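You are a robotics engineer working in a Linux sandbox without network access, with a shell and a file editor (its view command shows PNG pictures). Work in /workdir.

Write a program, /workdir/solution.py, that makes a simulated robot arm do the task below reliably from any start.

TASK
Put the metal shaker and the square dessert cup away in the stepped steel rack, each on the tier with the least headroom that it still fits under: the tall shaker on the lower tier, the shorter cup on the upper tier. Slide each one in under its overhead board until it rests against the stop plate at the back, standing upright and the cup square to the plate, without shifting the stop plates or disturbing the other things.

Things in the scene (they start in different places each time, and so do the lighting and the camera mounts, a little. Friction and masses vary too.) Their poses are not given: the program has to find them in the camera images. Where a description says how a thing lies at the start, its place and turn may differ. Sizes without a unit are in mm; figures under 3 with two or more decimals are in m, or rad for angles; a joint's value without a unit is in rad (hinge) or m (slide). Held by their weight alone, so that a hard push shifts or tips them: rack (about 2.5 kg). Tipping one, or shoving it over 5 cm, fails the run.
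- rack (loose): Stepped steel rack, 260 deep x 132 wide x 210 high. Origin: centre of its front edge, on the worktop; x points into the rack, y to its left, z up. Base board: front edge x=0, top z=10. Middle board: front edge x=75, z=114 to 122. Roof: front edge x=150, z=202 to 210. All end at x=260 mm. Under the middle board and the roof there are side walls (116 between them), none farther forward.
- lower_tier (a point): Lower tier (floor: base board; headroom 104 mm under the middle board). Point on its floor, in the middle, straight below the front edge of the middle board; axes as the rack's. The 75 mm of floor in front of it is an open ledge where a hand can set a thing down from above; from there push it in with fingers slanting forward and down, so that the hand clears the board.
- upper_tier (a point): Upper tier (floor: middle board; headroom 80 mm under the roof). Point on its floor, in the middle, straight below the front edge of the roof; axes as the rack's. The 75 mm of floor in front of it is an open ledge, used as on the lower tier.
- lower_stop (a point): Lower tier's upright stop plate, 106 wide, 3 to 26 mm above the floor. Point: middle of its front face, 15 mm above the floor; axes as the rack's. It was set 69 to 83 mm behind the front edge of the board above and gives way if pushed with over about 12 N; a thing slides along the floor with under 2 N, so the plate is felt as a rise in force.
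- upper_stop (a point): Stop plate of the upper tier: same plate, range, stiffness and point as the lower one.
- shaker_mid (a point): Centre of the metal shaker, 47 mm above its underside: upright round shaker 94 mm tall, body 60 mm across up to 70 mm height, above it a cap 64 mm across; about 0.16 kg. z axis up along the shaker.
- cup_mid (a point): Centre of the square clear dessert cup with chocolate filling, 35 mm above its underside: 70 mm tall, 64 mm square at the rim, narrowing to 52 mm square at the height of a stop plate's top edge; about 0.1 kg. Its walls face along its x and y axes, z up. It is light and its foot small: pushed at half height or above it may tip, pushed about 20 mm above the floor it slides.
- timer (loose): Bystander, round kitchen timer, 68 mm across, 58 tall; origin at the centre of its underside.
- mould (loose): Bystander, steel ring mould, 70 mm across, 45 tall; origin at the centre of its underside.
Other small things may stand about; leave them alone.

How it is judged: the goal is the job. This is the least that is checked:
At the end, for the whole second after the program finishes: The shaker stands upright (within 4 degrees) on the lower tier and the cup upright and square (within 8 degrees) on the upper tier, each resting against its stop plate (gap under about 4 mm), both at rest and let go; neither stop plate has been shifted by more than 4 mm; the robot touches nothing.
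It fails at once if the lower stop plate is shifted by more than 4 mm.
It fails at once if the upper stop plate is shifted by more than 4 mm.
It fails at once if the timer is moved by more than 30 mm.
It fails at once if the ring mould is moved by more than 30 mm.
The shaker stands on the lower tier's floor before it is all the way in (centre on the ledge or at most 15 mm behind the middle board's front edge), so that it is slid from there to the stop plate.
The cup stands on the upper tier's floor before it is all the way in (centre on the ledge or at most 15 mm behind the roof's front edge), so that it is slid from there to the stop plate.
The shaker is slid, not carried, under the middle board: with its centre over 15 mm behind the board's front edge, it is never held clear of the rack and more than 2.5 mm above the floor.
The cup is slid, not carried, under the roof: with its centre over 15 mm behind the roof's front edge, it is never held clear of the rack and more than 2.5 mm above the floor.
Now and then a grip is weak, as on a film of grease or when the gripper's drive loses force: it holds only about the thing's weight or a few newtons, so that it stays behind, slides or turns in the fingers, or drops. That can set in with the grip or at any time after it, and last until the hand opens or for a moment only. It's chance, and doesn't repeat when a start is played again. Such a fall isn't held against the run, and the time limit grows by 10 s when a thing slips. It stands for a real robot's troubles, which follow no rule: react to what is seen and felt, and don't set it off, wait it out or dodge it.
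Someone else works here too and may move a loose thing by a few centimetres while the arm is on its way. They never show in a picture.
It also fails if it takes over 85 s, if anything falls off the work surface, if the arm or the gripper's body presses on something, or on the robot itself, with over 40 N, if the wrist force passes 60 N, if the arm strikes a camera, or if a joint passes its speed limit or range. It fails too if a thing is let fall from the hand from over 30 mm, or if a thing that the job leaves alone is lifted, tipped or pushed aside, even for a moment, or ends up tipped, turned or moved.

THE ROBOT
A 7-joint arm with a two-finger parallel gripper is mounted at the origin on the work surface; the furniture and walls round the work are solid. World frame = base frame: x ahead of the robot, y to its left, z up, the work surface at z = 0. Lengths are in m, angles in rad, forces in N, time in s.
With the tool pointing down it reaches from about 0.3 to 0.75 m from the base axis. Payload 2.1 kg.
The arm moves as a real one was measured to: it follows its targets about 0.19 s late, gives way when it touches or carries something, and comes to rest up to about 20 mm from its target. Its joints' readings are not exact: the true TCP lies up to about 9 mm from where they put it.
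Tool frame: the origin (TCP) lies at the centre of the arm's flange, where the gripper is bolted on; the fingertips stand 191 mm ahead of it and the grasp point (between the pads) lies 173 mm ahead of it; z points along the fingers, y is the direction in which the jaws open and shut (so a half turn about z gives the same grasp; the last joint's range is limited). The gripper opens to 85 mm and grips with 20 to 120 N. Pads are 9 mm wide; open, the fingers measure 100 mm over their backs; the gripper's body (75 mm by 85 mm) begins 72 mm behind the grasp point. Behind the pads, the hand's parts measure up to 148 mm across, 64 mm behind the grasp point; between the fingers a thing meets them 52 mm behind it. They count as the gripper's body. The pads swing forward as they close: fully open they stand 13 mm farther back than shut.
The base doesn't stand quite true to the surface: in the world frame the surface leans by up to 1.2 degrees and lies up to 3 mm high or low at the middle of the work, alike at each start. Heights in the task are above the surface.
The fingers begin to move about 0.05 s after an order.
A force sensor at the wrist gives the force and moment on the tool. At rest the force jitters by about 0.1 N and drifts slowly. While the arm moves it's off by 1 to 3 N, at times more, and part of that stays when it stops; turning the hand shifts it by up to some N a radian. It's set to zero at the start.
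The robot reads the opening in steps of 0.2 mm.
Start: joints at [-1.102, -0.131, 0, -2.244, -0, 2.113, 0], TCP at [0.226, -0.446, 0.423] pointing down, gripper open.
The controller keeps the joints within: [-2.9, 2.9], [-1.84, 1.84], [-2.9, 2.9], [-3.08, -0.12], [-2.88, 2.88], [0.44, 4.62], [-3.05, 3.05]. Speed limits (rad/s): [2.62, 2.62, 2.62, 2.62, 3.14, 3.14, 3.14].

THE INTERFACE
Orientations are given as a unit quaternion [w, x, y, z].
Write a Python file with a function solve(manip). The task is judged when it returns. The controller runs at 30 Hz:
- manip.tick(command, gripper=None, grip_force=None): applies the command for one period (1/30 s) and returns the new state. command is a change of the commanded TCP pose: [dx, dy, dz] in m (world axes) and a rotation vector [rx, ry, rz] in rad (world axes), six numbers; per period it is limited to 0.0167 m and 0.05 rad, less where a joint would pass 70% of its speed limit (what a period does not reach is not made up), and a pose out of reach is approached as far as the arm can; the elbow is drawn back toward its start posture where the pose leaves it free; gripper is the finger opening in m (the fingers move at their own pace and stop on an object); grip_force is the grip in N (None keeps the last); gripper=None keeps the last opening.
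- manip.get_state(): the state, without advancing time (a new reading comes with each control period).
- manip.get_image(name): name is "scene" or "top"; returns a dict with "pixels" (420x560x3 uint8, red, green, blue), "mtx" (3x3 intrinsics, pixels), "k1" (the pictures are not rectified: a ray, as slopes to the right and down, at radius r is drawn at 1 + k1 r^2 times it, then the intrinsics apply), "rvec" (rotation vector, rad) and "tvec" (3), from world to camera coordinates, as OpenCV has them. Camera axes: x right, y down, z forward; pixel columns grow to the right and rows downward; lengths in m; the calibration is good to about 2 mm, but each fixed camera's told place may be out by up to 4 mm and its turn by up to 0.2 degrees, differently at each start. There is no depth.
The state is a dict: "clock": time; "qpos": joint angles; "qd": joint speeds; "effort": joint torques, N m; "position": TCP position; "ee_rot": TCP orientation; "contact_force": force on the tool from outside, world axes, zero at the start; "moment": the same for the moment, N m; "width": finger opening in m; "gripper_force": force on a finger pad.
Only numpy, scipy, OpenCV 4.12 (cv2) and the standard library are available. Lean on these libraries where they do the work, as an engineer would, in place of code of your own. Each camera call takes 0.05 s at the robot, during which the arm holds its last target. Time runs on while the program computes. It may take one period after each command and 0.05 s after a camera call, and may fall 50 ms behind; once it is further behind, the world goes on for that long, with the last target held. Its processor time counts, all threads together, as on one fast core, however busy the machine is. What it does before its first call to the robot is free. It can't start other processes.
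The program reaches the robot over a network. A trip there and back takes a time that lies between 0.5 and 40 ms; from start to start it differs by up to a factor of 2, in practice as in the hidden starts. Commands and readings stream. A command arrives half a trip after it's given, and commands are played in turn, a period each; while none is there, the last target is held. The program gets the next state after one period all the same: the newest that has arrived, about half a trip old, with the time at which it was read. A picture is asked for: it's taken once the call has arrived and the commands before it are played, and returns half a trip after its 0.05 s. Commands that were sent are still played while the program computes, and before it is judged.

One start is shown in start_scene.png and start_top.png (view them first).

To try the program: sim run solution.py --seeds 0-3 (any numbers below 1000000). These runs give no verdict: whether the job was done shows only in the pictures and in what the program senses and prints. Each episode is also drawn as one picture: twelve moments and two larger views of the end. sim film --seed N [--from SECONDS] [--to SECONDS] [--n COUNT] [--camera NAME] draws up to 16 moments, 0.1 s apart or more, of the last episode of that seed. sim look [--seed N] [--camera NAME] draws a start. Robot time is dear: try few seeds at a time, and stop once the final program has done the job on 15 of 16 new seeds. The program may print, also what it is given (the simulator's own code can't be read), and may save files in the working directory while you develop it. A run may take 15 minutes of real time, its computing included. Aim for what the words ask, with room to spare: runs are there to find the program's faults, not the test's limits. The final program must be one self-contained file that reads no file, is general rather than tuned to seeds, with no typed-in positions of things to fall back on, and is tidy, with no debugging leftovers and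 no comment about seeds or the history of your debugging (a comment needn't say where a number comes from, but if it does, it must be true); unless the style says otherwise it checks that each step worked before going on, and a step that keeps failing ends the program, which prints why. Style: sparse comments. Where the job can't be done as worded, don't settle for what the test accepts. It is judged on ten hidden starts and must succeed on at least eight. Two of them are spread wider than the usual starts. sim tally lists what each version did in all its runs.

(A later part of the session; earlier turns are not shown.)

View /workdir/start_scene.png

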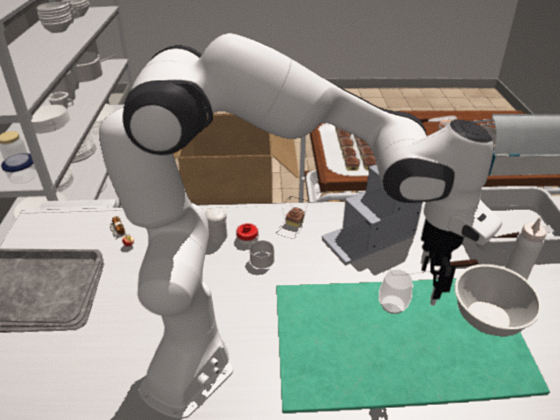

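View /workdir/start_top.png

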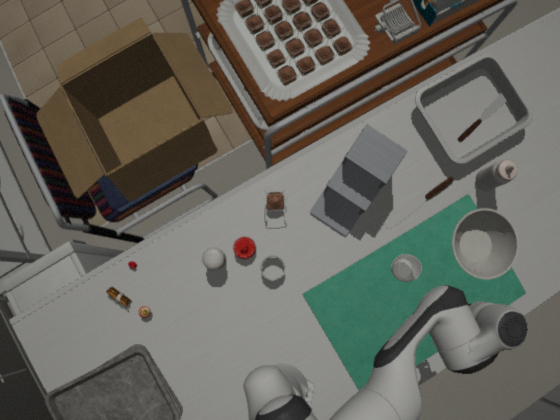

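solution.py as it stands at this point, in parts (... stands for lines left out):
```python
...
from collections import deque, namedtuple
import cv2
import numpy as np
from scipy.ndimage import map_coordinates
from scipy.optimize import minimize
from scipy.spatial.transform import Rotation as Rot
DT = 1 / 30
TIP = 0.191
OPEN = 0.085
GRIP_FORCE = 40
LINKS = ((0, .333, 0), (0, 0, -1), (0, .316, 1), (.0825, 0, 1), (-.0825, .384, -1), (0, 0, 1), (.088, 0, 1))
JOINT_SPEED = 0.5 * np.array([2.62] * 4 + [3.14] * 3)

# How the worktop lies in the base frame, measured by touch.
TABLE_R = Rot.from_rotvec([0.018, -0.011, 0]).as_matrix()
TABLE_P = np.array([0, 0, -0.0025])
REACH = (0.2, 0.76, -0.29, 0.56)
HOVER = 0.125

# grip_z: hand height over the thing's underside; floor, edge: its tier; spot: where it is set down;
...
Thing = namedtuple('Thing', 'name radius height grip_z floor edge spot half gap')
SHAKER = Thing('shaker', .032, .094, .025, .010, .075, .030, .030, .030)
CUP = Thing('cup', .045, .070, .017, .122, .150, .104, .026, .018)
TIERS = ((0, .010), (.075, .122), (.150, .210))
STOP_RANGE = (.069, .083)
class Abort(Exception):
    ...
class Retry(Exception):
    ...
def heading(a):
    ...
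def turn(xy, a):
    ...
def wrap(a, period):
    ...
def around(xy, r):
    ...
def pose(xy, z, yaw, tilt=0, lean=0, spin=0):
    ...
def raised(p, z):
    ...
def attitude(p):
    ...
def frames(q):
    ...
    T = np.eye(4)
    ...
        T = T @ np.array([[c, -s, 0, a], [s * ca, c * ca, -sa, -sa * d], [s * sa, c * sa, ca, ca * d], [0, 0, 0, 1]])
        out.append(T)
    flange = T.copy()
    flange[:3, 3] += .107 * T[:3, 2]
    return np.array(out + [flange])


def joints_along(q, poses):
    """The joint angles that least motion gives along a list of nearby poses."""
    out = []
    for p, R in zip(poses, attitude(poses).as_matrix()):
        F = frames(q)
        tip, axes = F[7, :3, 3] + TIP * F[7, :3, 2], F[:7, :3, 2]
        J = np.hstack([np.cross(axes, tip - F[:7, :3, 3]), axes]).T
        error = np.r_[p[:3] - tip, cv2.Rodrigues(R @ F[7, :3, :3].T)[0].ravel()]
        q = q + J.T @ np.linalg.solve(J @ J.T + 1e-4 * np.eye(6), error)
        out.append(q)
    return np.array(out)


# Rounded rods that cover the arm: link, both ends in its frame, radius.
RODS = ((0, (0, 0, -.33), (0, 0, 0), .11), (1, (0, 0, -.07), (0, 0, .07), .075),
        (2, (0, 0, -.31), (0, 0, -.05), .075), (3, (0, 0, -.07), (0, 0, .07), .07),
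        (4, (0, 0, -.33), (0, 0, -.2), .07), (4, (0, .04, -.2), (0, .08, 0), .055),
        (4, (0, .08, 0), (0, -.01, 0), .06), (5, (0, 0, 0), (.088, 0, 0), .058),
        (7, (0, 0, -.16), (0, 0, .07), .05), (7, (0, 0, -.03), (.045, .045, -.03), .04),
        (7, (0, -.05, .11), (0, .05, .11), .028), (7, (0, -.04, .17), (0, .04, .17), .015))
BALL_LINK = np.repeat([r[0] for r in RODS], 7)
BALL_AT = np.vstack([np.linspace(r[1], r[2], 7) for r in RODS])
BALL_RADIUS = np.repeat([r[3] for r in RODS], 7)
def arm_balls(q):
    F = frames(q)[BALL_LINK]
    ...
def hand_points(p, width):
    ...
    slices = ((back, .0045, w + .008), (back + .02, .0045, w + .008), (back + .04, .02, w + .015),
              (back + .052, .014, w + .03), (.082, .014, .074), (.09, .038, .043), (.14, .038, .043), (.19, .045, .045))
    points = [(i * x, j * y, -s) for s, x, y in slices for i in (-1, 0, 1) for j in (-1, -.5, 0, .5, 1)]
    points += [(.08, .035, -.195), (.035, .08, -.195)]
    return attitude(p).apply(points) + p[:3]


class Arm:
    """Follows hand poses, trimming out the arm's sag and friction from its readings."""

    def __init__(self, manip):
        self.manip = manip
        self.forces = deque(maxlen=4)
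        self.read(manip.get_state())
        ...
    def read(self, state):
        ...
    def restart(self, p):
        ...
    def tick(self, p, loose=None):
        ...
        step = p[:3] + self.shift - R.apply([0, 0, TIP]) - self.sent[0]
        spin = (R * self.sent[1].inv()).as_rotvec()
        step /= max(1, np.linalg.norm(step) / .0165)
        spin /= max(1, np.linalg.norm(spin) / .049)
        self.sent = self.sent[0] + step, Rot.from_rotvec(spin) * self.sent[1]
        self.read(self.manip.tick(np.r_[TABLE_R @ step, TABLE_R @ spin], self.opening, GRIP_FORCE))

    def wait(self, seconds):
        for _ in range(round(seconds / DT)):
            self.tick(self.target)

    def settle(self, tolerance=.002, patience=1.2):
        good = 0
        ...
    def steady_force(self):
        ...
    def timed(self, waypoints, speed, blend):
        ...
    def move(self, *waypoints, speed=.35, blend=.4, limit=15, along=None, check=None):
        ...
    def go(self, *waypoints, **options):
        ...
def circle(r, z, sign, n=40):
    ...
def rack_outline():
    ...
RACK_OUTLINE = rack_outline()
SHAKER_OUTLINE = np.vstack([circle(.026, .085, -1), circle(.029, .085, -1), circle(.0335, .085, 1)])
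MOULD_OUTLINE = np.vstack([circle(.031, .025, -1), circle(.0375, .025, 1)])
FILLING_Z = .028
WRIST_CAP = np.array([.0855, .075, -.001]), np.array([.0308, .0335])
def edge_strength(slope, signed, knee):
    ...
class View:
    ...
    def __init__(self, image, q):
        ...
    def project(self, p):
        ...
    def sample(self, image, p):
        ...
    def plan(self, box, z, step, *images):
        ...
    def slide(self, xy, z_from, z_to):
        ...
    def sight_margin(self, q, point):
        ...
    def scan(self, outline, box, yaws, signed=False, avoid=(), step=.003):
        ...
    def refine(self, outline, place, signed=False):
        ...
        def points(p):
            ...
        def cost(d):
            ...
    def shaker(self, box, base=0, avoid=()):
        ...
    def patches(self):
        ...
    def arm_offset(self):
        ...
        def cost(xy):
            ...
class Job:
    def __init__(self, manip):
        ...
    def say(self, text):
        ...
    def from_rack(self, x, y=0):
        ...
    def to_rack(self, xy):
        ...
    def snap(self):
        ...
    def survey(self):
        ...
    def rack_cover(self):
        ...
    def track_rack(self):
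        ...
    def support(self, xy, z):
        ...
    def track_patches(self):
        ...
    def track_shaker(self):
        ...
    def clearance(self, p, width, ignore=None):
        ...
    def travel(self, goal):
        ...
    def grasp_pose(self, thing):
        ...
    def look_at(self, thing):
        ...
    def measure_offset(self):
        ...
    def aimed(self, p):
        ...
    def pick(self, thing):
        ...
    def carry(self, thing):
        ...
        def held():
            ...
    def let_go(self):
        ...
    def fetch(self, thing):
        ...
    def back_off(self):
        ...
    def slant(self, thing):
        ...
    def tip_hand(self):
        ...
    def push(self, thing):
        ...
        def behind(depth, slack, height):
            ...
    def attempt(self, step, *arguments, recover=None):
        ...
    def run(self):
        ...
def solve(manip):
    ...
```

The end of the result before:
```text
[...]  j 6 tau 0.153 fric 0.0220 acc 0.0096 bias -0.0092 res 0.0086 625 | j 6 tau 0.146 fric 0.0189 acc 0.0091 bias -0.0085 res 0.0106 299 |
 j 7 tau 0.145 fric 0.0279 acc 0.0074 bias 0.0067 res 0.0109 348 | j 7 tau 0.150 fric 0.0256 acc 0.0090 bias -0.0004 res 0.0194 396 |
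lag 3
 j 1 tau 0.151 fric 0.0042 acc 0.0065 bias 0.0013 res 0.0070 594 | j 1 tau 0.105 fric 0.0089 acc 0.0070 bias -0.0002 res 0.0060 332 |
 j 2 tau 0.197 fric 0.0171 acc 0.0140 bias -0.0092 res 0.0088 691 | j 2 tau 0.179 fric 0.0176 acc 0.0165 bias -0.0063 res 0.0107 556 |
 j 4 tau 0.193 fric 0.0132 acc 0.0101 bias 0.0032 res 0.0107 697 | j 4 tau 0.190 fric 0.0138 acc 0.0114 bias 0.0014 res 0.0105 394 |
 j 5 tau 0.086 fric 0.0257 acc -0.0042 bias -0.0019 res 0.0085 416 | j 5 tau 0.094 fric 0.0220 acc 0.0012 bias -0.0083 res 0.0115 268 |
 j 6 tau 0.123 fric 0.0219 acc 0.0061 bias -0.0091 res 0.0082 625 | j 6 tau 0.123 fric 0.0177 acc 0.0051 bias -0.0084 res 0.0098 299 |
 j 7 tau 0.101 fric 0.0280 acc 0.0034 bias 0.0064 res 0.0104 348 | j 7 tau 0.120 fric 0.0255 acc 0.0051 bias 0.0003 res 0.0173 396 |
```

```bash
cd /workdir; cat > idg.py <<'E'
import pickle,sys,numpy as np,solution as S
from scipy.spatial.transform import Rotation as Rot
np.set_printoptions(precision=3,suppress=True,linewidth=220)
log,ims=pickle.load(open('runs/r000.pkl','rb'))
Q=np.array([s['qpos'] for s in log]);V=np.array([s['qd'] for s in log]);A=np.gradient(V,axis=0)*30;U=np.array([s['effort'] for s in log])
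T=np.array([s['clock'] for s in log]);ok=np.convolve(np.r_[0,np.diff(T)]>.04,np.ones(10),'full')[:len(T)]==0
for a,b in((8.4,9.2),(14.6,15.5),(21.2,21.7),(46.3,47)): ok&=(T<a)|(T>b)
g=S.TABLE_R.T@[0,0,9.81]
def grav(F):
    Y=np.zeros((7,7,4))
    for l in range(7):
        for j in range(l+1):
            z=F[j,:3,2];Y[j,l,0]=z@np.cross(F[l,:3,3]-F[j,:3,3],g);Y[j,l,1:]=np.cross(F[l,:3,:3].T,g)@z
    return Y.reshape(7,28)
Fs=[S.frames(q) for q in Q];Y=np.array([grav(F) for F in Fs])
for lag in(1,2,3):
  E=[];Js=[]
  for i,s in enumerate(log):
    c=log[max(i-lag,0)];F=Fs[i];p=F[7,:3,3];ax=F[:7,:3,2];J=np.hstack([np.cross(ax,p-F[:7,:3,3]),ax]).T
    C=Rot.from_rotvec(c['twist'])*S.attitude(c['ref'])
    E.append(np.r_[c['ref'][:3]+c['shift']-C.apply([0,0,.191])-p,(C*Rot.from_matrix(F[7,:3,:3]).inv()).as_rotvec()]);Js.append(J)
  E=np.array(E);Js=np.array(Js);Eq=np.einsum('nij,nj->ni',np.linalg.pinv(Js),E);X=np.einsum('nij,nj->ni',Js,V)
  JT=lambda v,sl:np.einsum('nij,ni->nj',Js[:,sl],v[:,sl])
  print('lag',lag)
  for j in range(7):
    m=ok&(abs(A).max(1)<1.5)
    for name,Z in(('fric',np.c_[np.tanh(V[:,j]/.02),V[:,j],A[:,j]]),('pd',np.c_[Eq[:,j],V[:,j],JT(E,slice(0,3))[:,j],JT(E,slice(3,6))[:,j],JT(X,slice(0,3))[:,j],JT(X,slice(3,6))[:,j]])):
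        if name=='fric' and lag>1: continue
        R=np.c_[Z,Y[:,j],np.ones(len(Y))][m];b=np.linalg.lstsq(R,U[m,j],rcond=1e-7)[0];print(j+1,name,b[:Z.shape[1]],'res %.3f'%np.std(R@b-U[m,j]))
E
python3 idg.py
```

```text
lag 1
1 fric [ 1.195 -1.404  1.057] res 0.434
1 pd [-24.16    7.683 363.664  11.591 -68.572  -2.156] res 0.648
2 fric [ 1.178 -0.159  1.422] res 0.490
2 pd [ 24.878  -5.56  214.505  10.814 -24.734  -4.432] res 0.288
3 fric [ 0.782 -0.258  1.267] res 0.349
3 pd [-16.061   5.535 242.067  10.662 -41.251  -2.739] res 0.373
4 fric [ 1.061 -0.361  0.529] res 0.488
4 pd [ 22.188  -6.289 220.206   9.546 -22.943  -4.124] res 0.316
5 fric [ 0.828 -0.137  0.058] res 0.341
5 pd [ 27.368  -3.051 174.535  10.243 -38.959  -3.106] res 0.152
6 fric [ 0.763 -0.232 -0.016] res 0.275
6 pd [ 18.358  -2.106 333.634  19.214 -44.893  -3.075] res 0.089
7 fric [ 0.697 -0.291  0.059] res 0.263
7 pd [ 9.142 -1.536  0.    15.058  0.    -3.154] res 0.093
lag 2
1 pd [-24.082   7.013 501.679  12.311 -78.313  -1.933] res 0.607
2 pd [ 27.548  -5.9   282.251  12.676 -31.402  -3.553] res 0.193
3 pd [-19.351   5.855 329.029  12.641 -47.762  -2.778] res 0.356
4 pd [ 25.608  -6.921 282.195  13.155 -26.8    -3.615] res 0.235
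5 pd [ 29.375  -2.754 -68.943  10.773   9.678  -2.68 ] res 0.132
6 pd [ 20.932  -2.165 377.287  16.882 -45.452  -2.413] res 0.071
7 pd [ 9.495 -1.359  0.    15.877 -0.    -2.765] res 0.059
lag 3
1 pd [-23.615   6.242 673.945  13.505 -83.254  -1.755] res 0.562
2 pd [ 28.617  -5.805 373.309  16.061 -37.568  -2.777] res 0.109
3 pd [-24.631   6.36  439.014  14.501 -52.042  -2.675] res 0.347
4 pd [ 27.438  -6.889 349.397  16.267 -28.626  -2.52 ] res 0.169
5 pd [  30.986   -2.234 -300.662   10.92    41.631   -2.14 ] res 0.123
6 pd [ 22.972  -1.957 412.368  14.846 -41.803  -1.916] res 0.065
7 pd [ 9.605 -1.103 -0.    16.457  0.    -2.293] res 0.037
```

```bash
cd /workdir; cat > dyn.py <<'E'
import numpy as np, solution as S
MASS=[4.97,.647,3.23,3.59,1.226,1.667,.736+1.1]
COM=np.array([[.0039,.002,-.048],[-.003,-.0287,.0035],[.0275,.039,-.0665],[-.053,.104,.0275],[-.012,.041,-.038],[.06,-.014,-.0105],[.004,-.002,.13]])
IN=[.02,.015,.03,.03,.025,.005,.012]
KQ=np.array([40,30,50,25,35,25,10.]);DQ=np.array([4,6,5,5,3,2,1.]);KX=np.array([400.]*3+[15]*3);DX=np.array([37.]*3+[2]*3)
def jac(F,p): ax=F[:7,:3,2];return np.hstack([np.cross(ax,p-F[:7,:3,3]),ax]).T
def mass(F):
    M=np.diag([.2]*4+[.07]*3)
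    for l in range(7):
        J=jac(F,F[l,:3,3]+F[l,:3,:3]@COM[l]);J[:,l+1:]=0;M=M+MASS[l]*J[:3].T@J[:3]+IN[l]*J[3:].T@J[3:]
    return M
def gains(F):
    J=jac(F,F[7,:3,3]);return np.diag(KQ)+J.T@(KX[:,None]*J),np.diag(DQ)+J.T@(DX[:,None]*J),J
E
cat > idh.py <<'E'
import pickle,sys,cv2,numpy as np,solution as S
from dyn import *
np.set_printoptions(precision=3,suppress=True,linewidth=220)
log,ims=pickle.load(open('runs/r000.pkl','rb'))
Q=np.array([s['qpos'] for s in log]);V=np.array([s['qd'] for s in log]);T=np.array([s['clock'] for s in log]);A=np.gradient(V,T,axis=0);U=np.array([s['effort'] for s in log])
ok=np.convolve(np.r_[0,np.diff(T)]>.04,np.ones(3),'same')==0
for a,b in((8.4,15.5),(21.2,21.7),(28,35),(46.3,47),(55,56)): ok&=(T<a)|(T>b)
g=S.TABLE_R.T@[0,0,9.81]
def grav(F):
    Y=np.zeros((7,7,4))
    for l in range(7):
        for j in range(l+1):
            z=F[j,:3,2];Y[j,l,0]=z@np.cross(F[l,:3,3]-F[j,:3,3],g);Y[j,l,1:]=np.cross(F[l,:3,:3].T,g)@z
    return Y.reshape(7,28)
Fs=[S.frames(q) for q in Q];Y=np.array([grav(F) for F in Fs]);MA=np.array([mass(F)@a for F,a in zip(Fs,A)])
tiles=[]
for j in range(7):
    m=ok&(abs(V[:,j])>.012);v=V[:,j];kn=[0,.02,.05,.1,.2,.4,.8,1.6]
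    B=np.array([np.interp(abs(v),kn,np.eye(8)[i])*np.sign(v) for i in range(8)]).T
    R=np.c_[B,MA[:,j],Y[:,j],np.ones(len(Y))];b=np.linalg.lstsq(R[m],U[m,j],rcond=1e-6)[0];print(j+1,b[:9],np.std(R[m]@b-U[m,j]))
    f=U[:,j]-R[:,8:]@b[8:];im=np.full((400,470,3),255,np.uint8)
    for k in(-1,0,1):cv2.line(im,(0,200+k*100),(470,200+k*100),(200,200,200))
    for x,y,t in zip(v[ok],f[ok],T[ok]):cv2.circle(im,(int(235+230*np.sign(x)*abs(x)**.5),int(200-100*y)),1,(int(t*4),0,255-int(t*4)),-1)
    tiles.append(im)
cv2.imwrite('pics/a.png',np.vstack([np.hstack(tiles[:4]),np.hstack(tiles[4:]+[im*0])]))
E
python3 idh.py
```

View /workdir/pics/a.png

```text
1 [ 1.012  1.058  1.058  0.959  0.99   0.695  1.216 -0.     0.808] 0.18676651142503956
2 [0.56  1.094 1.075 1.108 1.083 1.035 0.671 2.126 0.914] 0.19992515504971722
3 [ 0.829  0.672  0.733  0.656  0.59   0.579 -2.199 -0.     0.867] 0.11692339261317611
4 [ 0.636  1.03   0.922  0.907  0.8    0.91   0.694 -0.     0.809] 0.1610916973380194
5 [0.827 0.816 0.824 0.811 0.796 0.779 0.746 0.648 0.563] 0.016529483595200622
6 [0.717 0.643 0.722 0.718 0.715 0.711 0.706 0.546 0.744] 0.04273928925082542
7 [0.5   0.541 0.535 0.536 0.529 0.525 0.53  0.507 0.539] 0.018186574321287962
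```

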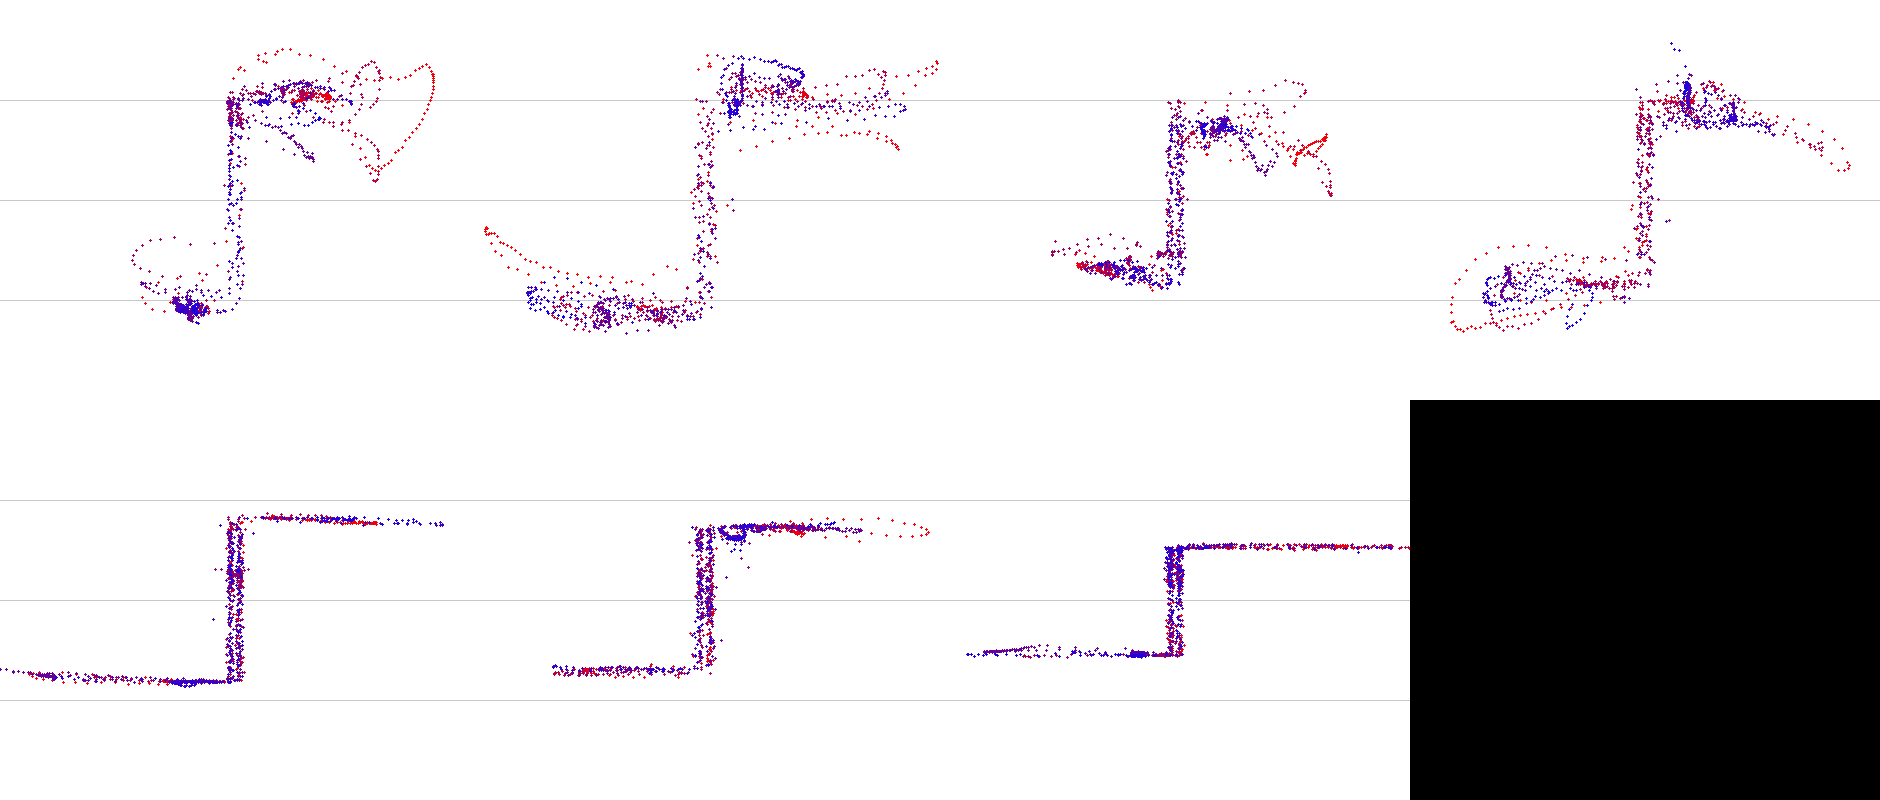

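```bash
cd /workdir; cat > fake.py <<'E'
import numpy as np, cv2, solution as S
from dyn import *
from scipy.spatial.transform import Rotation as Rot
FR=np.array([1.05,1.09,.68,.92,.81,.72,.535]);Q0=np.array([-1.102,-.131,0,-2.244,0,2.113,0])
class Fake:
    def __init__(s,delay=.07,fs=1,bias=(0,.9,0,-.3,0,.05,0),ms=.85):
        s.q=Q0.copy();s.v=np.zeros(7);s.qd=Q0.copy();s.F=S.frames(Q0)[7];s.t=0;s.hist=[(-1,Q0),(0,Q0)];s.delay=delay;s.f=FR*fs;s.bias=np.array(bias);s.w=.085;s.ms=ms;s.load=0;s.rng=np.random.default_rng(0)
    def get_state(s):
        F=S.frames(s.q)[7]
        return dict(clock=s.t,qpos=s.q+s.rng.normal(0,4e-5,7),qd=s.v.copy(),position=S.TABLE_R@F[:3,3]+S.TABLE_P,ee_rot=Rot.from_matrix(S.TABLE_R@F[:3,:3]).as_quat(scalar_first=True),contact_force=np.zeros(3),moment=np.zeros(3),width=s.w,gripper_force=0)
    def tick(s,c,g=None,f=None):
        if g is not None: s.w=g
        s.F=s.F.copy();s.F[:3,3]+=S.TABLE_R.T@c[:3];s.F[:3,:3]=cv2.Rodrigues(S.TABLE_R.T@c[3:])[0]@s.F[:3,:3]
        q=s.qd.copy()
        for it in range(3):
            F=S.frames(q);J=jac(F,F[7,:3,3]);Ji=J.T@np.linalg.inv(J@J.T+1e-5*np.eye(6));d=np.zeros(7);d[2]=-.022*q[2]*(it==0)
            q=q+d+Ji@(np.r_[s.F[:3,3]-F[7,:3,3],cv2.Rodrigues(s.F[:3,:3]@F[7,:3,:3].T)[0].ravel()]-J@d)
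        s.qd=q;s.hist=s.hist[-8:]+[(s.t+1/30,q)];T=[h[0] for h in s.hist];H=np.array([h[1] for h in s.hist])
        F=S.frames(s.q);K,D,J=gains(F);M=mass(F)*s.ms;h=1/30/6;A=np.linalg.inv(M+h*D);fr=np.zeros(7)
        for _ in range(6):
            s.t+=h;qd=np.array([np.interp(s.t-s.delay,T,x) for x in H.T])
            v=A@(M@s.v+h*(K@(qd-s.q)+s.bias-s.load*J[2]))+h*A@fr
            for it in range(6):
                for j in range(7):
                    n=min(max(fr[j]-v[j]/(h*A[j,j]),-s.f[j]),s.f[j]);v+=h*A[:,j]*(n-fr[j]);fr[j]=n
            s.v=v;s.q=s.q+h*v
        return s.get_state()
if __name__=='__main__':
    import pickle
    log,ims=pickle.load(open('e1.pkl','rb'));log=log[:232]
    for delay,b2,b4 in((.05,.5,0),(.07,.5,0),(.09,.5,0),(.07,0,0),(.07,1,0),(.07,.5,-.4),(.07,.5,.4)):
        m=Fake(delay,bias=(0,b2,0,b4,0,0,0));E=[];p=ims[0]['state']['position'];R=Rot.from_quat(ims[0]['state']['ee_rot'],scalar_first=True);t=log[0]['clock']
        for s in log:
            C=Rot.from_quat(s['cq'],scalar_first=True)
            for _ in range(round((s['clock']-t)*30)-1): m.tick(np.zeros(6))
            t=s['clock'];o=m.tick(np.r_[s['cp']-p,(C*R.inv()).as_rotvec()]);p=s['cp'];R=C
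            E.append(np.r_[(o['position']-s['position'])*1e3,(o['qpos']-s['qpos'])*1e3])
        print(delay,b2,b4,np.mean(E,0).round(1),np.std(E,0).round(1))
E
OMP_NUM_THREADS=1 python3 fake.py
```

```text
0.05 0.5 0 [  2.9   5.6   1.9 -39.9  -0.6  50.    6.4  -6.1  -5.7  12.3] [ 2.9  8.8  4.  24.1 14.7 20.9  8.6 16.1 10.5 14.3]
0.07 0.5 0 [  2.3   3.9   2.4 -43.3  -1.8  49.5   6.7  -5.8  -7.1   9.5] [ 1.8  6.2  2.8 22.8 10.7 20.5  6.8 15.5  7.8 11.8]
0.09 0.5 0 [  1.6   2.3   3.  -46.6  -2.9  49.    6.9  -5.5  -8.4   6.8] [ 0.9  3.5  1.6 21.8  7.1 20.7  5.2 15.1  5.3 10.7]
0.07 0 0 [  1.1   3.9   3.7 -43.4  -8.2  49.5   3.   -5.3  -7.7   9.3] [ 1.8  6.4  2.8 22.8 10.7 20.5  6.7 15.5  7.8 11.9]
0.07 1 0 [  3.4   4.    1.1 -43.2   4.6  49.4  10.3  -6.3  -6.4   9.8] [ 1.9  5.9  2.9 22.8 11.  20.4  7.  15.5  7.8 11.7]
0.07 0.5 -0.4 [  1.1   3.8   1.9 -43.2  -4.7  49.4   1.6  -5.5  -4.5   9.4] [ 1.9  6.4  2.7 22.8 10.7 20.5  6.7 15.5  7.6 11.8]
0.07 0.5 0.4 [  3.4   4.1   3.  -43.3   1.2  49.5  11.7  -6.1  -9.7   9.7] [ 1.8  5.9  2.9 22.8 10.8 20.5  7.1 15.4  8.  11.7]
```

```bash
cd /workdir; python3 - <<'E'
s=open('fake.py').read()
s=s.replace("d[2]=-.022*q[2]*(it==0)","d=s.pull*(Q0-q)*(it==0)").replace("s.load=0;","s.load=0;s.pull=np.array([0,0,.022,0,0,0,0]);")
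s=s.replace("log=log[:232]","log=log[:600];keep=np.r_[0:232,262:600]")
s=s.replace("for delay,b2,b4 in((.05,.5,0),(.07,.5,0),(.09,.5,0),(.07,0,0),(.07,1,0),(.07,.5,-.4),(.07,.5,.4)):","for delay,b2,b4,pull in((.11,.6,-.4,[0,0,.022,0,0,0,0]),(.11,.6,-.4,[0,0,.028,0,0,0,0]),(.11,.6,-.4,[0,0,.033,0,0,0,0]),(.125,.6,-.4,[0,0,.028,0,0,0,0]),(.11,.6,-.4,[0,.028,.028,.028,0,0,0])):")
s=s.replace("E=[];p=","m.pull=np.array(pull);E=[];p=").replace("print(delay,b2,b4,np.mean(E,0).round(1),np.std(E,0).round(1))","E=np.array(E)[keep];print(delay,pull,np.mean(E,0).round(1),np.std(E,0).round(1))")
open('fake.py','w').write(s)
E
OMP_NUM_THREADS=1 python3 fake.py
```

```text
0.11 [0, 0, 0.022, 0, 0, 0, 0] [ -0.1   0.1   3.1 -51.7  -6.7  51.    0.7  -9.   -7.2   6.5] [ 1.1  0.8  0.8 22.8  4.5 23.4  4.  11.7  6.   8.9]
0.11 [0, 0, 0.028, 0, 0, 0, 0] [ -0.1  -0.    3.2 -22.1  -7.2  22.1   0.4  -0.3  -6.4  -1.1] [ 1.1  0.8  0.9 29.8  4.2 30.2  4.   5.6  5.8  4.4]
0.11 [0, 0, 0.033, 0, 0, 0, 0] [-0.  -0.2  3.3 -5.9 -7.3  6.1  0.3  4.6 -6.  -7.4] [ 1.1  1.   0.9 42.3  4.5 42.3  4.  11.6  6.1 11.3]
0.125 [0, 0, 0.028, 0, 0, 0, 0] [ -0.2  -0.4   3.4 -23.2  -7.2  22.3   0.8   1.1  -6.8  -3. ] [ 1.5  1.4  0.9 28.5  3.7 30.6  3.4  6.6  5.4  4.4]
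0.11 [0, 0.028, 0.028, 0.028, 0, 0, 0] [ -0.1  -0.    3.3 -15.   -7.2  15.2   0.3   1.1  -6.3  -2.4] [ 1.1  0.8  0.9 32.5  4.3 32.8  4.   6.7  5.8  5.9]
```

```bash
cd /workdir; python3 - <<'E'
s=open('solution.py').read()
i=s.index("def joints_along");j=s.index("# Rounded rods")
s=s[:i]+'''def jacobian(F, point):
    axes = F[:7, :3, 2]
    return np.hstack([np.cross(axes, point - F[:7, :3, 3]), axes]).T


def joint_step(q, tip, R, drift=0):
    """The least joint motion to a nearby hand pose, with joint 3 drawn by `drift` where that leaves it free."""
    F = frames(q)
    now = F[7, :3, 3] + TIP * F[7, :3, 2]
    J, free = jacobian(F, now), np.eye(7)[2] * drift
    error = np.r_[tip - now, cv2.Rodrigues(R @ F[7, :3, :3].T)[0].ravel()]
    return free + J.T @ np.linalg.solve(J @ J.T + 1e-4 * np.eye(6), error - J @ free)


def joints_along(q, poses):
    out = []
    for p, R in zip(poses, attitude(poses).as_matrix()):
        q = q + joint_step(q, p[:3], R)
        out.append(q)
    return np.array(out)


'''+s[j:]
i=s.index("class Arm:");j=s.index("    def wait(self")
s=s[:i]+'''G = dict(ff=.9, lam=3, v0=.02, ki=1.5, kp=.3, acc=.012, kr=.7)


class Arm:
    """Follows hand poses, making up for the soft joints' friction and sag."""

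    def __init__(self, manip):
        self.manip = manip
        self.forces = deque(maxlen=4)
        self.read(manip.get_state())
        self.sent = self.tip - self.R.apply([0, 0, TIP]), self.R
        x = self.R.apply([1, 0, 0])
        self.trim = np.zeros(6)
        self.opening = OPEN
        self.restart(pose(self.tip, self.tip[2], np.arctan2(x[1], x[0])))

    def read(self, state):
        self.q, self.width, self.clock = state['qpos'], state['width'], state['clock']
        self.R = Rot.from_matrix(TABLE_R.T) * Rot.from_quat(state['ee_rot'], scalar_first=True)
        self.tip = (state['position'] - TABLE_P) @ TABLE_R + self.R.apply([0, 0, TIP])
        self.force = state['contact_force'] @ TABLE_R
        self.forces.append(self.force)

    def restart(self, p):
        self.target = p
        self.past = deque([p] * len(RESPONSE), maxlen=len(RESPONSE))
        self.q_goal = self.q + joint_step(self.q, p[:3], attitude(p).as_matrix())

    def tick(self, p, loose=None):
        """One period towards p. Errors along the direction `loose` are let be."""
        past, R = np.array(self.past), attitude(p)
        self.due = RESPONSE @ past
        error = np.r_[self.due[:3] - self.tip, (attitude(self.due) * self.R.inv()).as_rotvec()]
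        if loose is not None:
            error[:3] -= loose * (loose @ error[:3])
        speed = np.linalg.norm((p - past[3]) * [1, 1, 1, .2, .2, .2, .2]) / (10 * DT)
        calm = 1 / (1 + (speed / .1) ** 2)
        self.trim = np.clip(self.trim + calm * DT * error * np.repeat([G['ki'], G['kr']], 3), -TRIM_LIMIT, TRIM_LIMIT)

        step = joint_step(self.q_goal, p[:3], R.as_matrix(), .05 * (self.q[2] - self.q_goal[2]) - .026 * self.q[2])
        self.q_goal = self.q_goal + step
        F = frames(self.q_goal)
        J, J_flange = jacobian(F, p[:3]), jacobian(F, F[7, :3, 3])
        wanted = step / DT + G['lam'] * J.T @ np.linalg.solve(J @ J.T + 1e-3 * np.eye(6), error)
        stiffness = JOINT_STIFFNESS + J_flange.T @ HAND_STIFFNESS @ J_flange
        lead = self.trim + J @ np.linalg.solve(stiffness, G['ff'] * FRICTION * np.tanh(wanted / G['v0']))
        lead[:3] += G['kp'] * error[:3] + G['acc'] * (p - past[-2] - past[-1] + past[-3])[:3] / (2 * DT ** 2)
        self.past.append(p)
        self.target = p

        R = Rot.from_rotvec(lead[3:]) * R
        shift = p[:3] + lead[:3] - R.apply([0, 0, TIP]) - self.sent[0]
        spin = (R * self.sent[1].inv()).as_rotvec()
        excess = max(1, np.linalg.norm(shift) / .0165, np.linalg.norm(spin) / .049)
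        shift, spin = shift / excess, spin / excess
        self.sent = self.sent[0] + shift, Rot.from_rotvec(spin) * self.sent[1]
        self.read(self.manip.tick(np.r_[TABLE_R @ shift, TABLE_R @ spin], self.opening, GRIP_FORCE))

'''+s[j:]
s=s.replace("""# How the worktop""","""# The arm's servo, fitted to its readings. RESPONSE weighs the past targets, oldest first, into the present pose.
FRICTION = np.array([1.05, 1.09, .68, .92, .81, .72, .53])
JOINT_STIFFNESS = np.diag([40, 30, 50, 25, 35, 25, 10])
HAND_STIFFNESS = np.diag([400] * 3 + [15] * 3)
RESPONSE = np.array([2, 2, 3, 4, 6, 8, 11, 15, 20, 20, 9, 0, 0]) / 100
TRIM_LIMIT = np.repeat([.025, .15], 3)

# How the worktop""")
open('solution.py','w').write(s)
s=open('wrap.txt').read()
s=s.replace("due=np.array(a.past)[:-2].mean(0), shift=a.shift, twist=a.twist","due=RESPONSE @ np.array(a.past), shift=a.trim[:3], sent=(a.sent[0], a.sent[1].as_quat())")
open('wrap.txt','w').write(s)
E
cat > tune.py <<'E'
import numpy as np, solution as S, sys
from fake import *
from multiprocessing import Pool
np.set_printoptions(precision=1,suppress=True,linewidth=220)
def run(a):
    g,delay,fs=a;S.G.update(dict(ff=.9, lam=3, v0=.02, ki=1.5, kp=.3, acc=.012, kr=.7));S.G.update(g)
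    m=Fake(delay,fs,bias=(0,.8,0,-.4,0,.05,0));j=S.Job(m);arm=j.arm;j.rack=np.array([.46,-.126,-.55]);E=[]
    t0=arm.tick
    def tick(p,loose=None):
        t0(p,loose);e=arm.tip-S.RESPONSE@np.array(arm.past)[:,:3]
        if loose is not None:e=e-loose*(loose@e)
        E.append(np.linalg.norm(e))
    arm.tick=tick;out=[];dn=np.array([0,0,-1.])
    def seg(f):
        E.clear();f();out.append(max(E)*1e3)
    P=S.pose
    for xy,yaw in(((.396,.356),.71),((.55,.02),-1.2)):
        arm.go(P(np.add(xy,[.05,.1]),.125,yaw));arm.wait(.4);seg(lambda:(arm.go(P(xy,.09,yaw)),arm.wait(.4)));seg(lambda:arm.wait(.2))
        seg(lambda:arm.move(P(xy,.017,yaw),speed=.06,blend=.2,along=dn));arm.wait(.4);seg(lambda:arm.wait(.3))
        m.load=1.5;arm.go(P(xy,.12,yaw),speed=.2,blend=.3);arm.go(P(j.from_rack(.1),.174,-.55),speed=.22);arm.wait(.4)
        seg(lambda:arm.move(P(j.from_rack(.1),.139,-.55),speed=.03,blend=.2,along=dn));m.load=0;arm.go(P(j.from_rack(.1),.22,-.55),speed=.15)
    j.tip_hand();arm.wait(.3);inw=np.r_[S.heading(-.55),0]
    for t,x0,x1,z0,z1 in((S.CUP,.06,.18,.141,.141),(S.SHAKER,-.01,.095,.043,.03)):
        an=j.slant(t)
        seg(lambda:(arm.go(P(j.from_rack(x0-.015),z0+.08,*an),P(j.from_rack(x0-.012),z0+.025,*an),P(j.from_rack(x0),z0,*an),speed=.2,blend=.3),arm.wait(.4)))
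        seg(lambda:(arm.move(P(j.from_rack(x1-.03),z1,*an),speed=.045,blend=.2,along=inw),arm.move(P(j.from_rack(x1),z1,*an),speed=.011,blend=.03,along=inw)))
        seg(lambda:arm.go(P(j.from_rack(x1-.09),z1+.01,*an),speed=.15,blend=.3))
    return np.array(out)
if __name__=='__main__':
    gs=eval(sys.argv[1]);cases=[(g,d,f) for g in gs for d,f in((.11,1),(.14,.85))]
    print('appr hold desc hold place x2 | appr push back x2')
    for c,r in zip(cases,Pool(4).map(run,cases)):print(r,c)
E
OMP_NUM_THREADS=1 python3 tune.py "[{},dict(ff=0,acc=0,kp=0,ki=2.8),dict(ff=.75),dict(lam=1.5),dict(lam=6),dict(kp=0),dict(acc=0),dict(v0=.01),dict(v0=.04),dict(ki=.8)]"
```

```text
appr hold desc hold place x2 | appr push back x2
[19.9  6.1  2.6  1.2  5.2 13.   4.   2.8  1.2  1.1 15.9  5.9 12.4 17.2  6.1 11. ] ({}, 0.11, 1)
[24.   6.9  3.5  2.1  7.  15.7  5.7  2.8  1.9  2.1 17.8  7.8 14.7 19.9  8.  12.9] ({}, 0.14, 0.85)
[25.9  9.1  5.9  2.3  4.  26.2  7.2  5.3  3.5  3.8 28.8  7.6 25.7 31.4  5.3 24.1] ({'ff': 0, 'acc': 0, 'kp': 0, 'ki': 2.8}, 0.11, 1)
[32.9 12.4  9.4  1.5  8.2 32.  10.1  5.7  3.   5.8 33.6  8.1 28.3 36.2  8.  26.5] ({'ff': 0, 'acc': 0, 'kp': 0, 'ki': 2.8}, 0.14, 0.85)
[20.5  5.9  3.2  1.3  5.2 13.6  3.6  3.1  1.2  1.2 17.1  5.6 13.7 18.1  5.8 12.4] ({'ff': 0.75}, 0.11, 1)
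[24.6  6.7  3.8  2.1  7.1 16.4  5.2  3.3  2.   2.5 19.1  7.4 16.  21.   7.7 14.4] ({'ff': 0.75}, 0.14, 0.85)
[20.   6.2  3.2  1.6  5.  13.2  3.7  3.3  1.7  1.1 15.9  6.4 12.4 17.2  6.1 11.1] ({'lam': 1.5}, 0.11, 1)
[23.9  7.2  3.8  1.7  6.6 16.   5.3  3.8  1.9  1.2 17.7  8.2 14.8 19.9  8.1 12.9] ({'lam': 1.5}, 0.14, 0.85)
[19.8  6.1  2.4  2.1  4.9 12.9  4.2  1.7  1.9  1.7 16.   5.6 12.3 17.3  6.  10.8] ({'lam': 6}, 0.11, 1)
[24.   6.8  3.4  2.6  6.9 15.7  5.9  2.2  2.3  3.1 17.9  7.7 14.9 20.   8.2 12.6] ({'lam': 6}, 0.14, 0.85)
[24.5  4.9  4.5  1.   6.2 15.9  2.7  2.3  1.4  1.1 16.9  5.  14.3 18.7  5.2 12.3] ({'kp': 0}, 0.11, 1)
[30.1  5.8  5.5  2.9  8.4 19.6  4.5  4.2  1.5  2.7 18.8  6.4 16.9 21.7  7.  14.1] ({'kp': 0}, 0.14, 0.85)
[22.3  3.1  1.1  1.6  2.5 16.3  2.   1.5  1.8  0.8 21.5  2.9 14.1 19.4  4.6 12.4] ({'acc': 0}, 0.11, 1)
[29.7  4.8  2.2  3.2  3.5 23.3  6.   5.   2.   1.5 26.6  6.9 16.9 24.4  9.2 14.7] ({'acc': 0}, 0.14, 0.85)
[19.9  6.   2.2  1.8  5.  12.9  4.1  1.8  1.4  1.3 15.6  5.7 12.1 17.3  5.9 10.4] ({'v0': 0.01}, 0.11, 1)
[24.   6.8  3.5  2.3  7.  15.7  5.9  2.2  2.4  2.6 17.5  7.7 14.5 20.1  7.9 12.2] ({'v0': 0.01}, 0.14, 0.85)
[19.8  6.3  3.2  1.3  5.1 13.1  3.6  3.2  1.3  1.3 16.4  6.1 13.1 16.8  6.4 12. ] ({'v0': 0.04}, 0.11, 1)
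[23.9  7.2  3.7  1.7  6.8 15.9  5.2  3.8  1.7  1.6 18.4  8.  15.5 19.5  8.4 13.9] ({'v0': 0.04}, 0.14, 0.85)
[19.7  4.8  1.4  0.8  4.  13.   3.   2.6  1.4  0.6 15.7  4.5 12.  16.2  5.2 10.5] ({'ki': 0.8}, 0.11, 1)
[24.   5.3  1.9  1.2  5.3 15.9  4.5  2.3  1.8  1.2 17.9  5.9 14.5 19.   6.6 12.4] ({'ki': 0.8}, 0.14, 0.85)
```

```bash
cd /workdir; python3 - <<'E'
s=open('solution.py').read()
s=s.replace("np.array([2, 2, 3, 4, 6, 8, 11, 15, 20, 20, 9, 0, 0]) / 100","np.array([3, 5, 7, 10, 13, 16, 18, 16, 10, 2, 0, 0, 0]) / 100")
s=s.replace("""        speed = np.linalg.norm((p - past[3]) * [1, 1, 1, .2, .2, .2, .2]) / (10 * DT)
        calm = 1 / (1 + (speed / .1) ** 2)
""","""        motion = (past[-3] - past[3]) / (7 * DT)
        error[:3] -= motion[:3] * (motion[:3] @ error[:3]) / (motion[:3] @ motion[:3] + G['pv'] ** 2)
        calm = 1 / (1 + np.sum((motion * [1, 1, 1, .2, .2, .2, .2]) ** 2) / .1 ** 2)
""").replace("kr=.7)","kr=.7, pv=.05)")
open('solution.py','w').write(s)
s=open('tune.py').read()
s=s.replace("e=arm.tip-S.RESPONSE@np.array(arm.past)[:,:3]","H.append(p[:3]);h=np.array(H[-15:]);a=h[:-1];b=h[1:]-a;u=np.clip(((arm.tip-a)*b).sum(1)/((b*b).sum(1)+1e-12),0,1);e=arm.tip-a-b*u[:,None];e=e[np.argmin((e*e).sum(1))]").replace("E=[]\n","E=[];H=[arm.tip]\n")
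s=s.replace("dict(ff=.9, lam=3, v0=.02, ki=1.5, kp=.3, acc=.012, kr=.7)","dict(ff=.9, lam=4, v0=.02, ki=1., kp=.3, acc=.008, kr=.5,pv=.05)").replace("((.11,1),(.14,.85))","((.095,1.1),(.135,.9))")
open('tune.py','w').write(s)
E
OMP_NUM_THREADS=1 python3 tune.py "[{},dict(ff=0,acc=0,kp=0,ki=2.8),dict(acc=0),dict(acc=.014),dict(kp=0),dict(kp=.6),dict(ki=.5),dict(ki=2),dict(pv=.02),dict(ff=1)]"
```

```text
appr hold desc hold place x2 | appr push back x2
[6.7 2.3 1.2 1.6 1.8 6.1 1.9 1.3 1.9 1.4 7.4 3.3 6.1 7.8 4.1 6. ] ({}, 0.095, 1.1)
[6.1 2.1 1.7 1.7 1.7 5.1 2.  1.7 2.  0.7 5.8 2.5 4.7 6.3 3.3 4.7] ({}, 0.135, 0.9)
[ 7.2  4.2  4.6  5.2  4.8 18.4  7.4  5.8  5.4  4.4 13.2  6.3 13.2 12.3  7.5 16.3] ({'ff': 0, 'acc': 0, 'kp': 0, 'ki': 2.8}, 0.095, 1.1)
[ 7.3  4.2  3.9  4.2  3.4 17.6  7.5  5.8  4.5  3.5 11.   6.  12.4 11.4  6.6 14.5] ({'ff': 0, 'acc': 0, 'kp': 0, 'ki': 2.8}, 0.135, 0.9)
[6.6 1.5 1.3 1.1 0.7 6.7 1.8 2.  2.4 2.2 7.7 4.3 6.8 7.5 4.7 6.6] ({'acc': 0}, 0.095, 1.1)
[6.6 2.7 1.8 2.2 1.7 6.1 3.  1.7 1.7 1.4 6.4 3.5 5.4 6.7 4.1 5.5] ({'acc': 0}, 0.135, 0.9)
[ 6.4  3.9  2.1  1.1  2.7  6.   2.   1.9  1.3  1.2 10.9  2.6  5.8 11.   3.6  5.7] ({'acc': 0.014}, 0.095, 1.1)
[6.  4.  3.1 1.8 3.4 5.4 3.2 2.9 1.5 1.3 9.2 3.4 4.5 9.9 3.4 4.2] ({'acc': 0.014}, 0.135, 0.9)
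[7.4 1.9 1.4 2.1 1.8 7.2 2.9 2.1 2.2 1.9 7.3 3.3 6.6 8.5 3.8 7.1] ({'kp': 0}, 0.095, 1.1)
[6.7 1.3 1.6 1.7 2.  6.3 2.2 1.6 2.2 0.8 5.9 2.  5.  6.9 2.5 5.4] ({'kp': 0}, 0.135, 0.9)
[6.2 3.2 1.6 1.2 1.8 5.7 1.  1.5 1.6 1.4 7.5 3.5 5.9 7.5 4.2 5.3] ({'kp': 0.6}, 0.095, 1.1)
[6.1 3.6 1.6 1.6 2.  4.5 1.7 1.8 1.9 0.9 5.9 3.1 4.5 6.2 3.6 4.5] ({'kp': 0.6}, 0.135, 0.9)
[7.1 2.7 1.1 1.4 2.  6.2 1.9 1.4 1.9 1.6 7.2 3.2 6.1 7.9 4.1 5.8] ({'ki': 0.5}, 0.095, 1.1)
[6.5 2.2 1.5 1.7 1.7 5.3 1.8 1.8 2.1 0.8 5.7 2.6 4.7 6.5 3.4 4.4] ({'ki': 0.5}, 0.135, 0.9)
[6.3 2.4 1.6 1.6 1.4 6.3 2.1 1.3 2.1 1.3 7.9 3.2 6.  7.5 3.7 5.8] ({'ki': 2}, 0.095, 1.1)
[5.6 2.5 2.4 1.8 1.8 5.  2.3 1.9 2.1 1.  5.7 2.9 4.9 6.4 3.1 4.6] ({'ki': 2}, 0.135, 0.9)
[7.1 2.1 1.1 1.6 1.7 6.1 2.3 1.3 2.2 1.5 7.1 3.1 6.2 7.8 4.  6. ] ({'pv': 0.02}, 0.095, 1.1)
[7.2 1.5 1.7 1.6 1.1 5.1 2.6 1.6 2.2 1.2 5.8 2.  4.8 6.6 3.3 4.7] ({'pv': 0.02}, 0.135, 0.9)
[6.8 2.3 1.3 1.5 1.7 5.7 2.1 1.6 2.1 1.6 6.9 2.9 5.3 7.3 3.6 4.9] ({'ff': 1}, 0.095, 1.1)
[6.2 1.9 1.8 1.8 1.4 4.8 2.3 2.  2.1 1.  5.3 2.6 4.  6.1 3.2 3.8] ({'ff': 1}, 0.135, 0.9)
```

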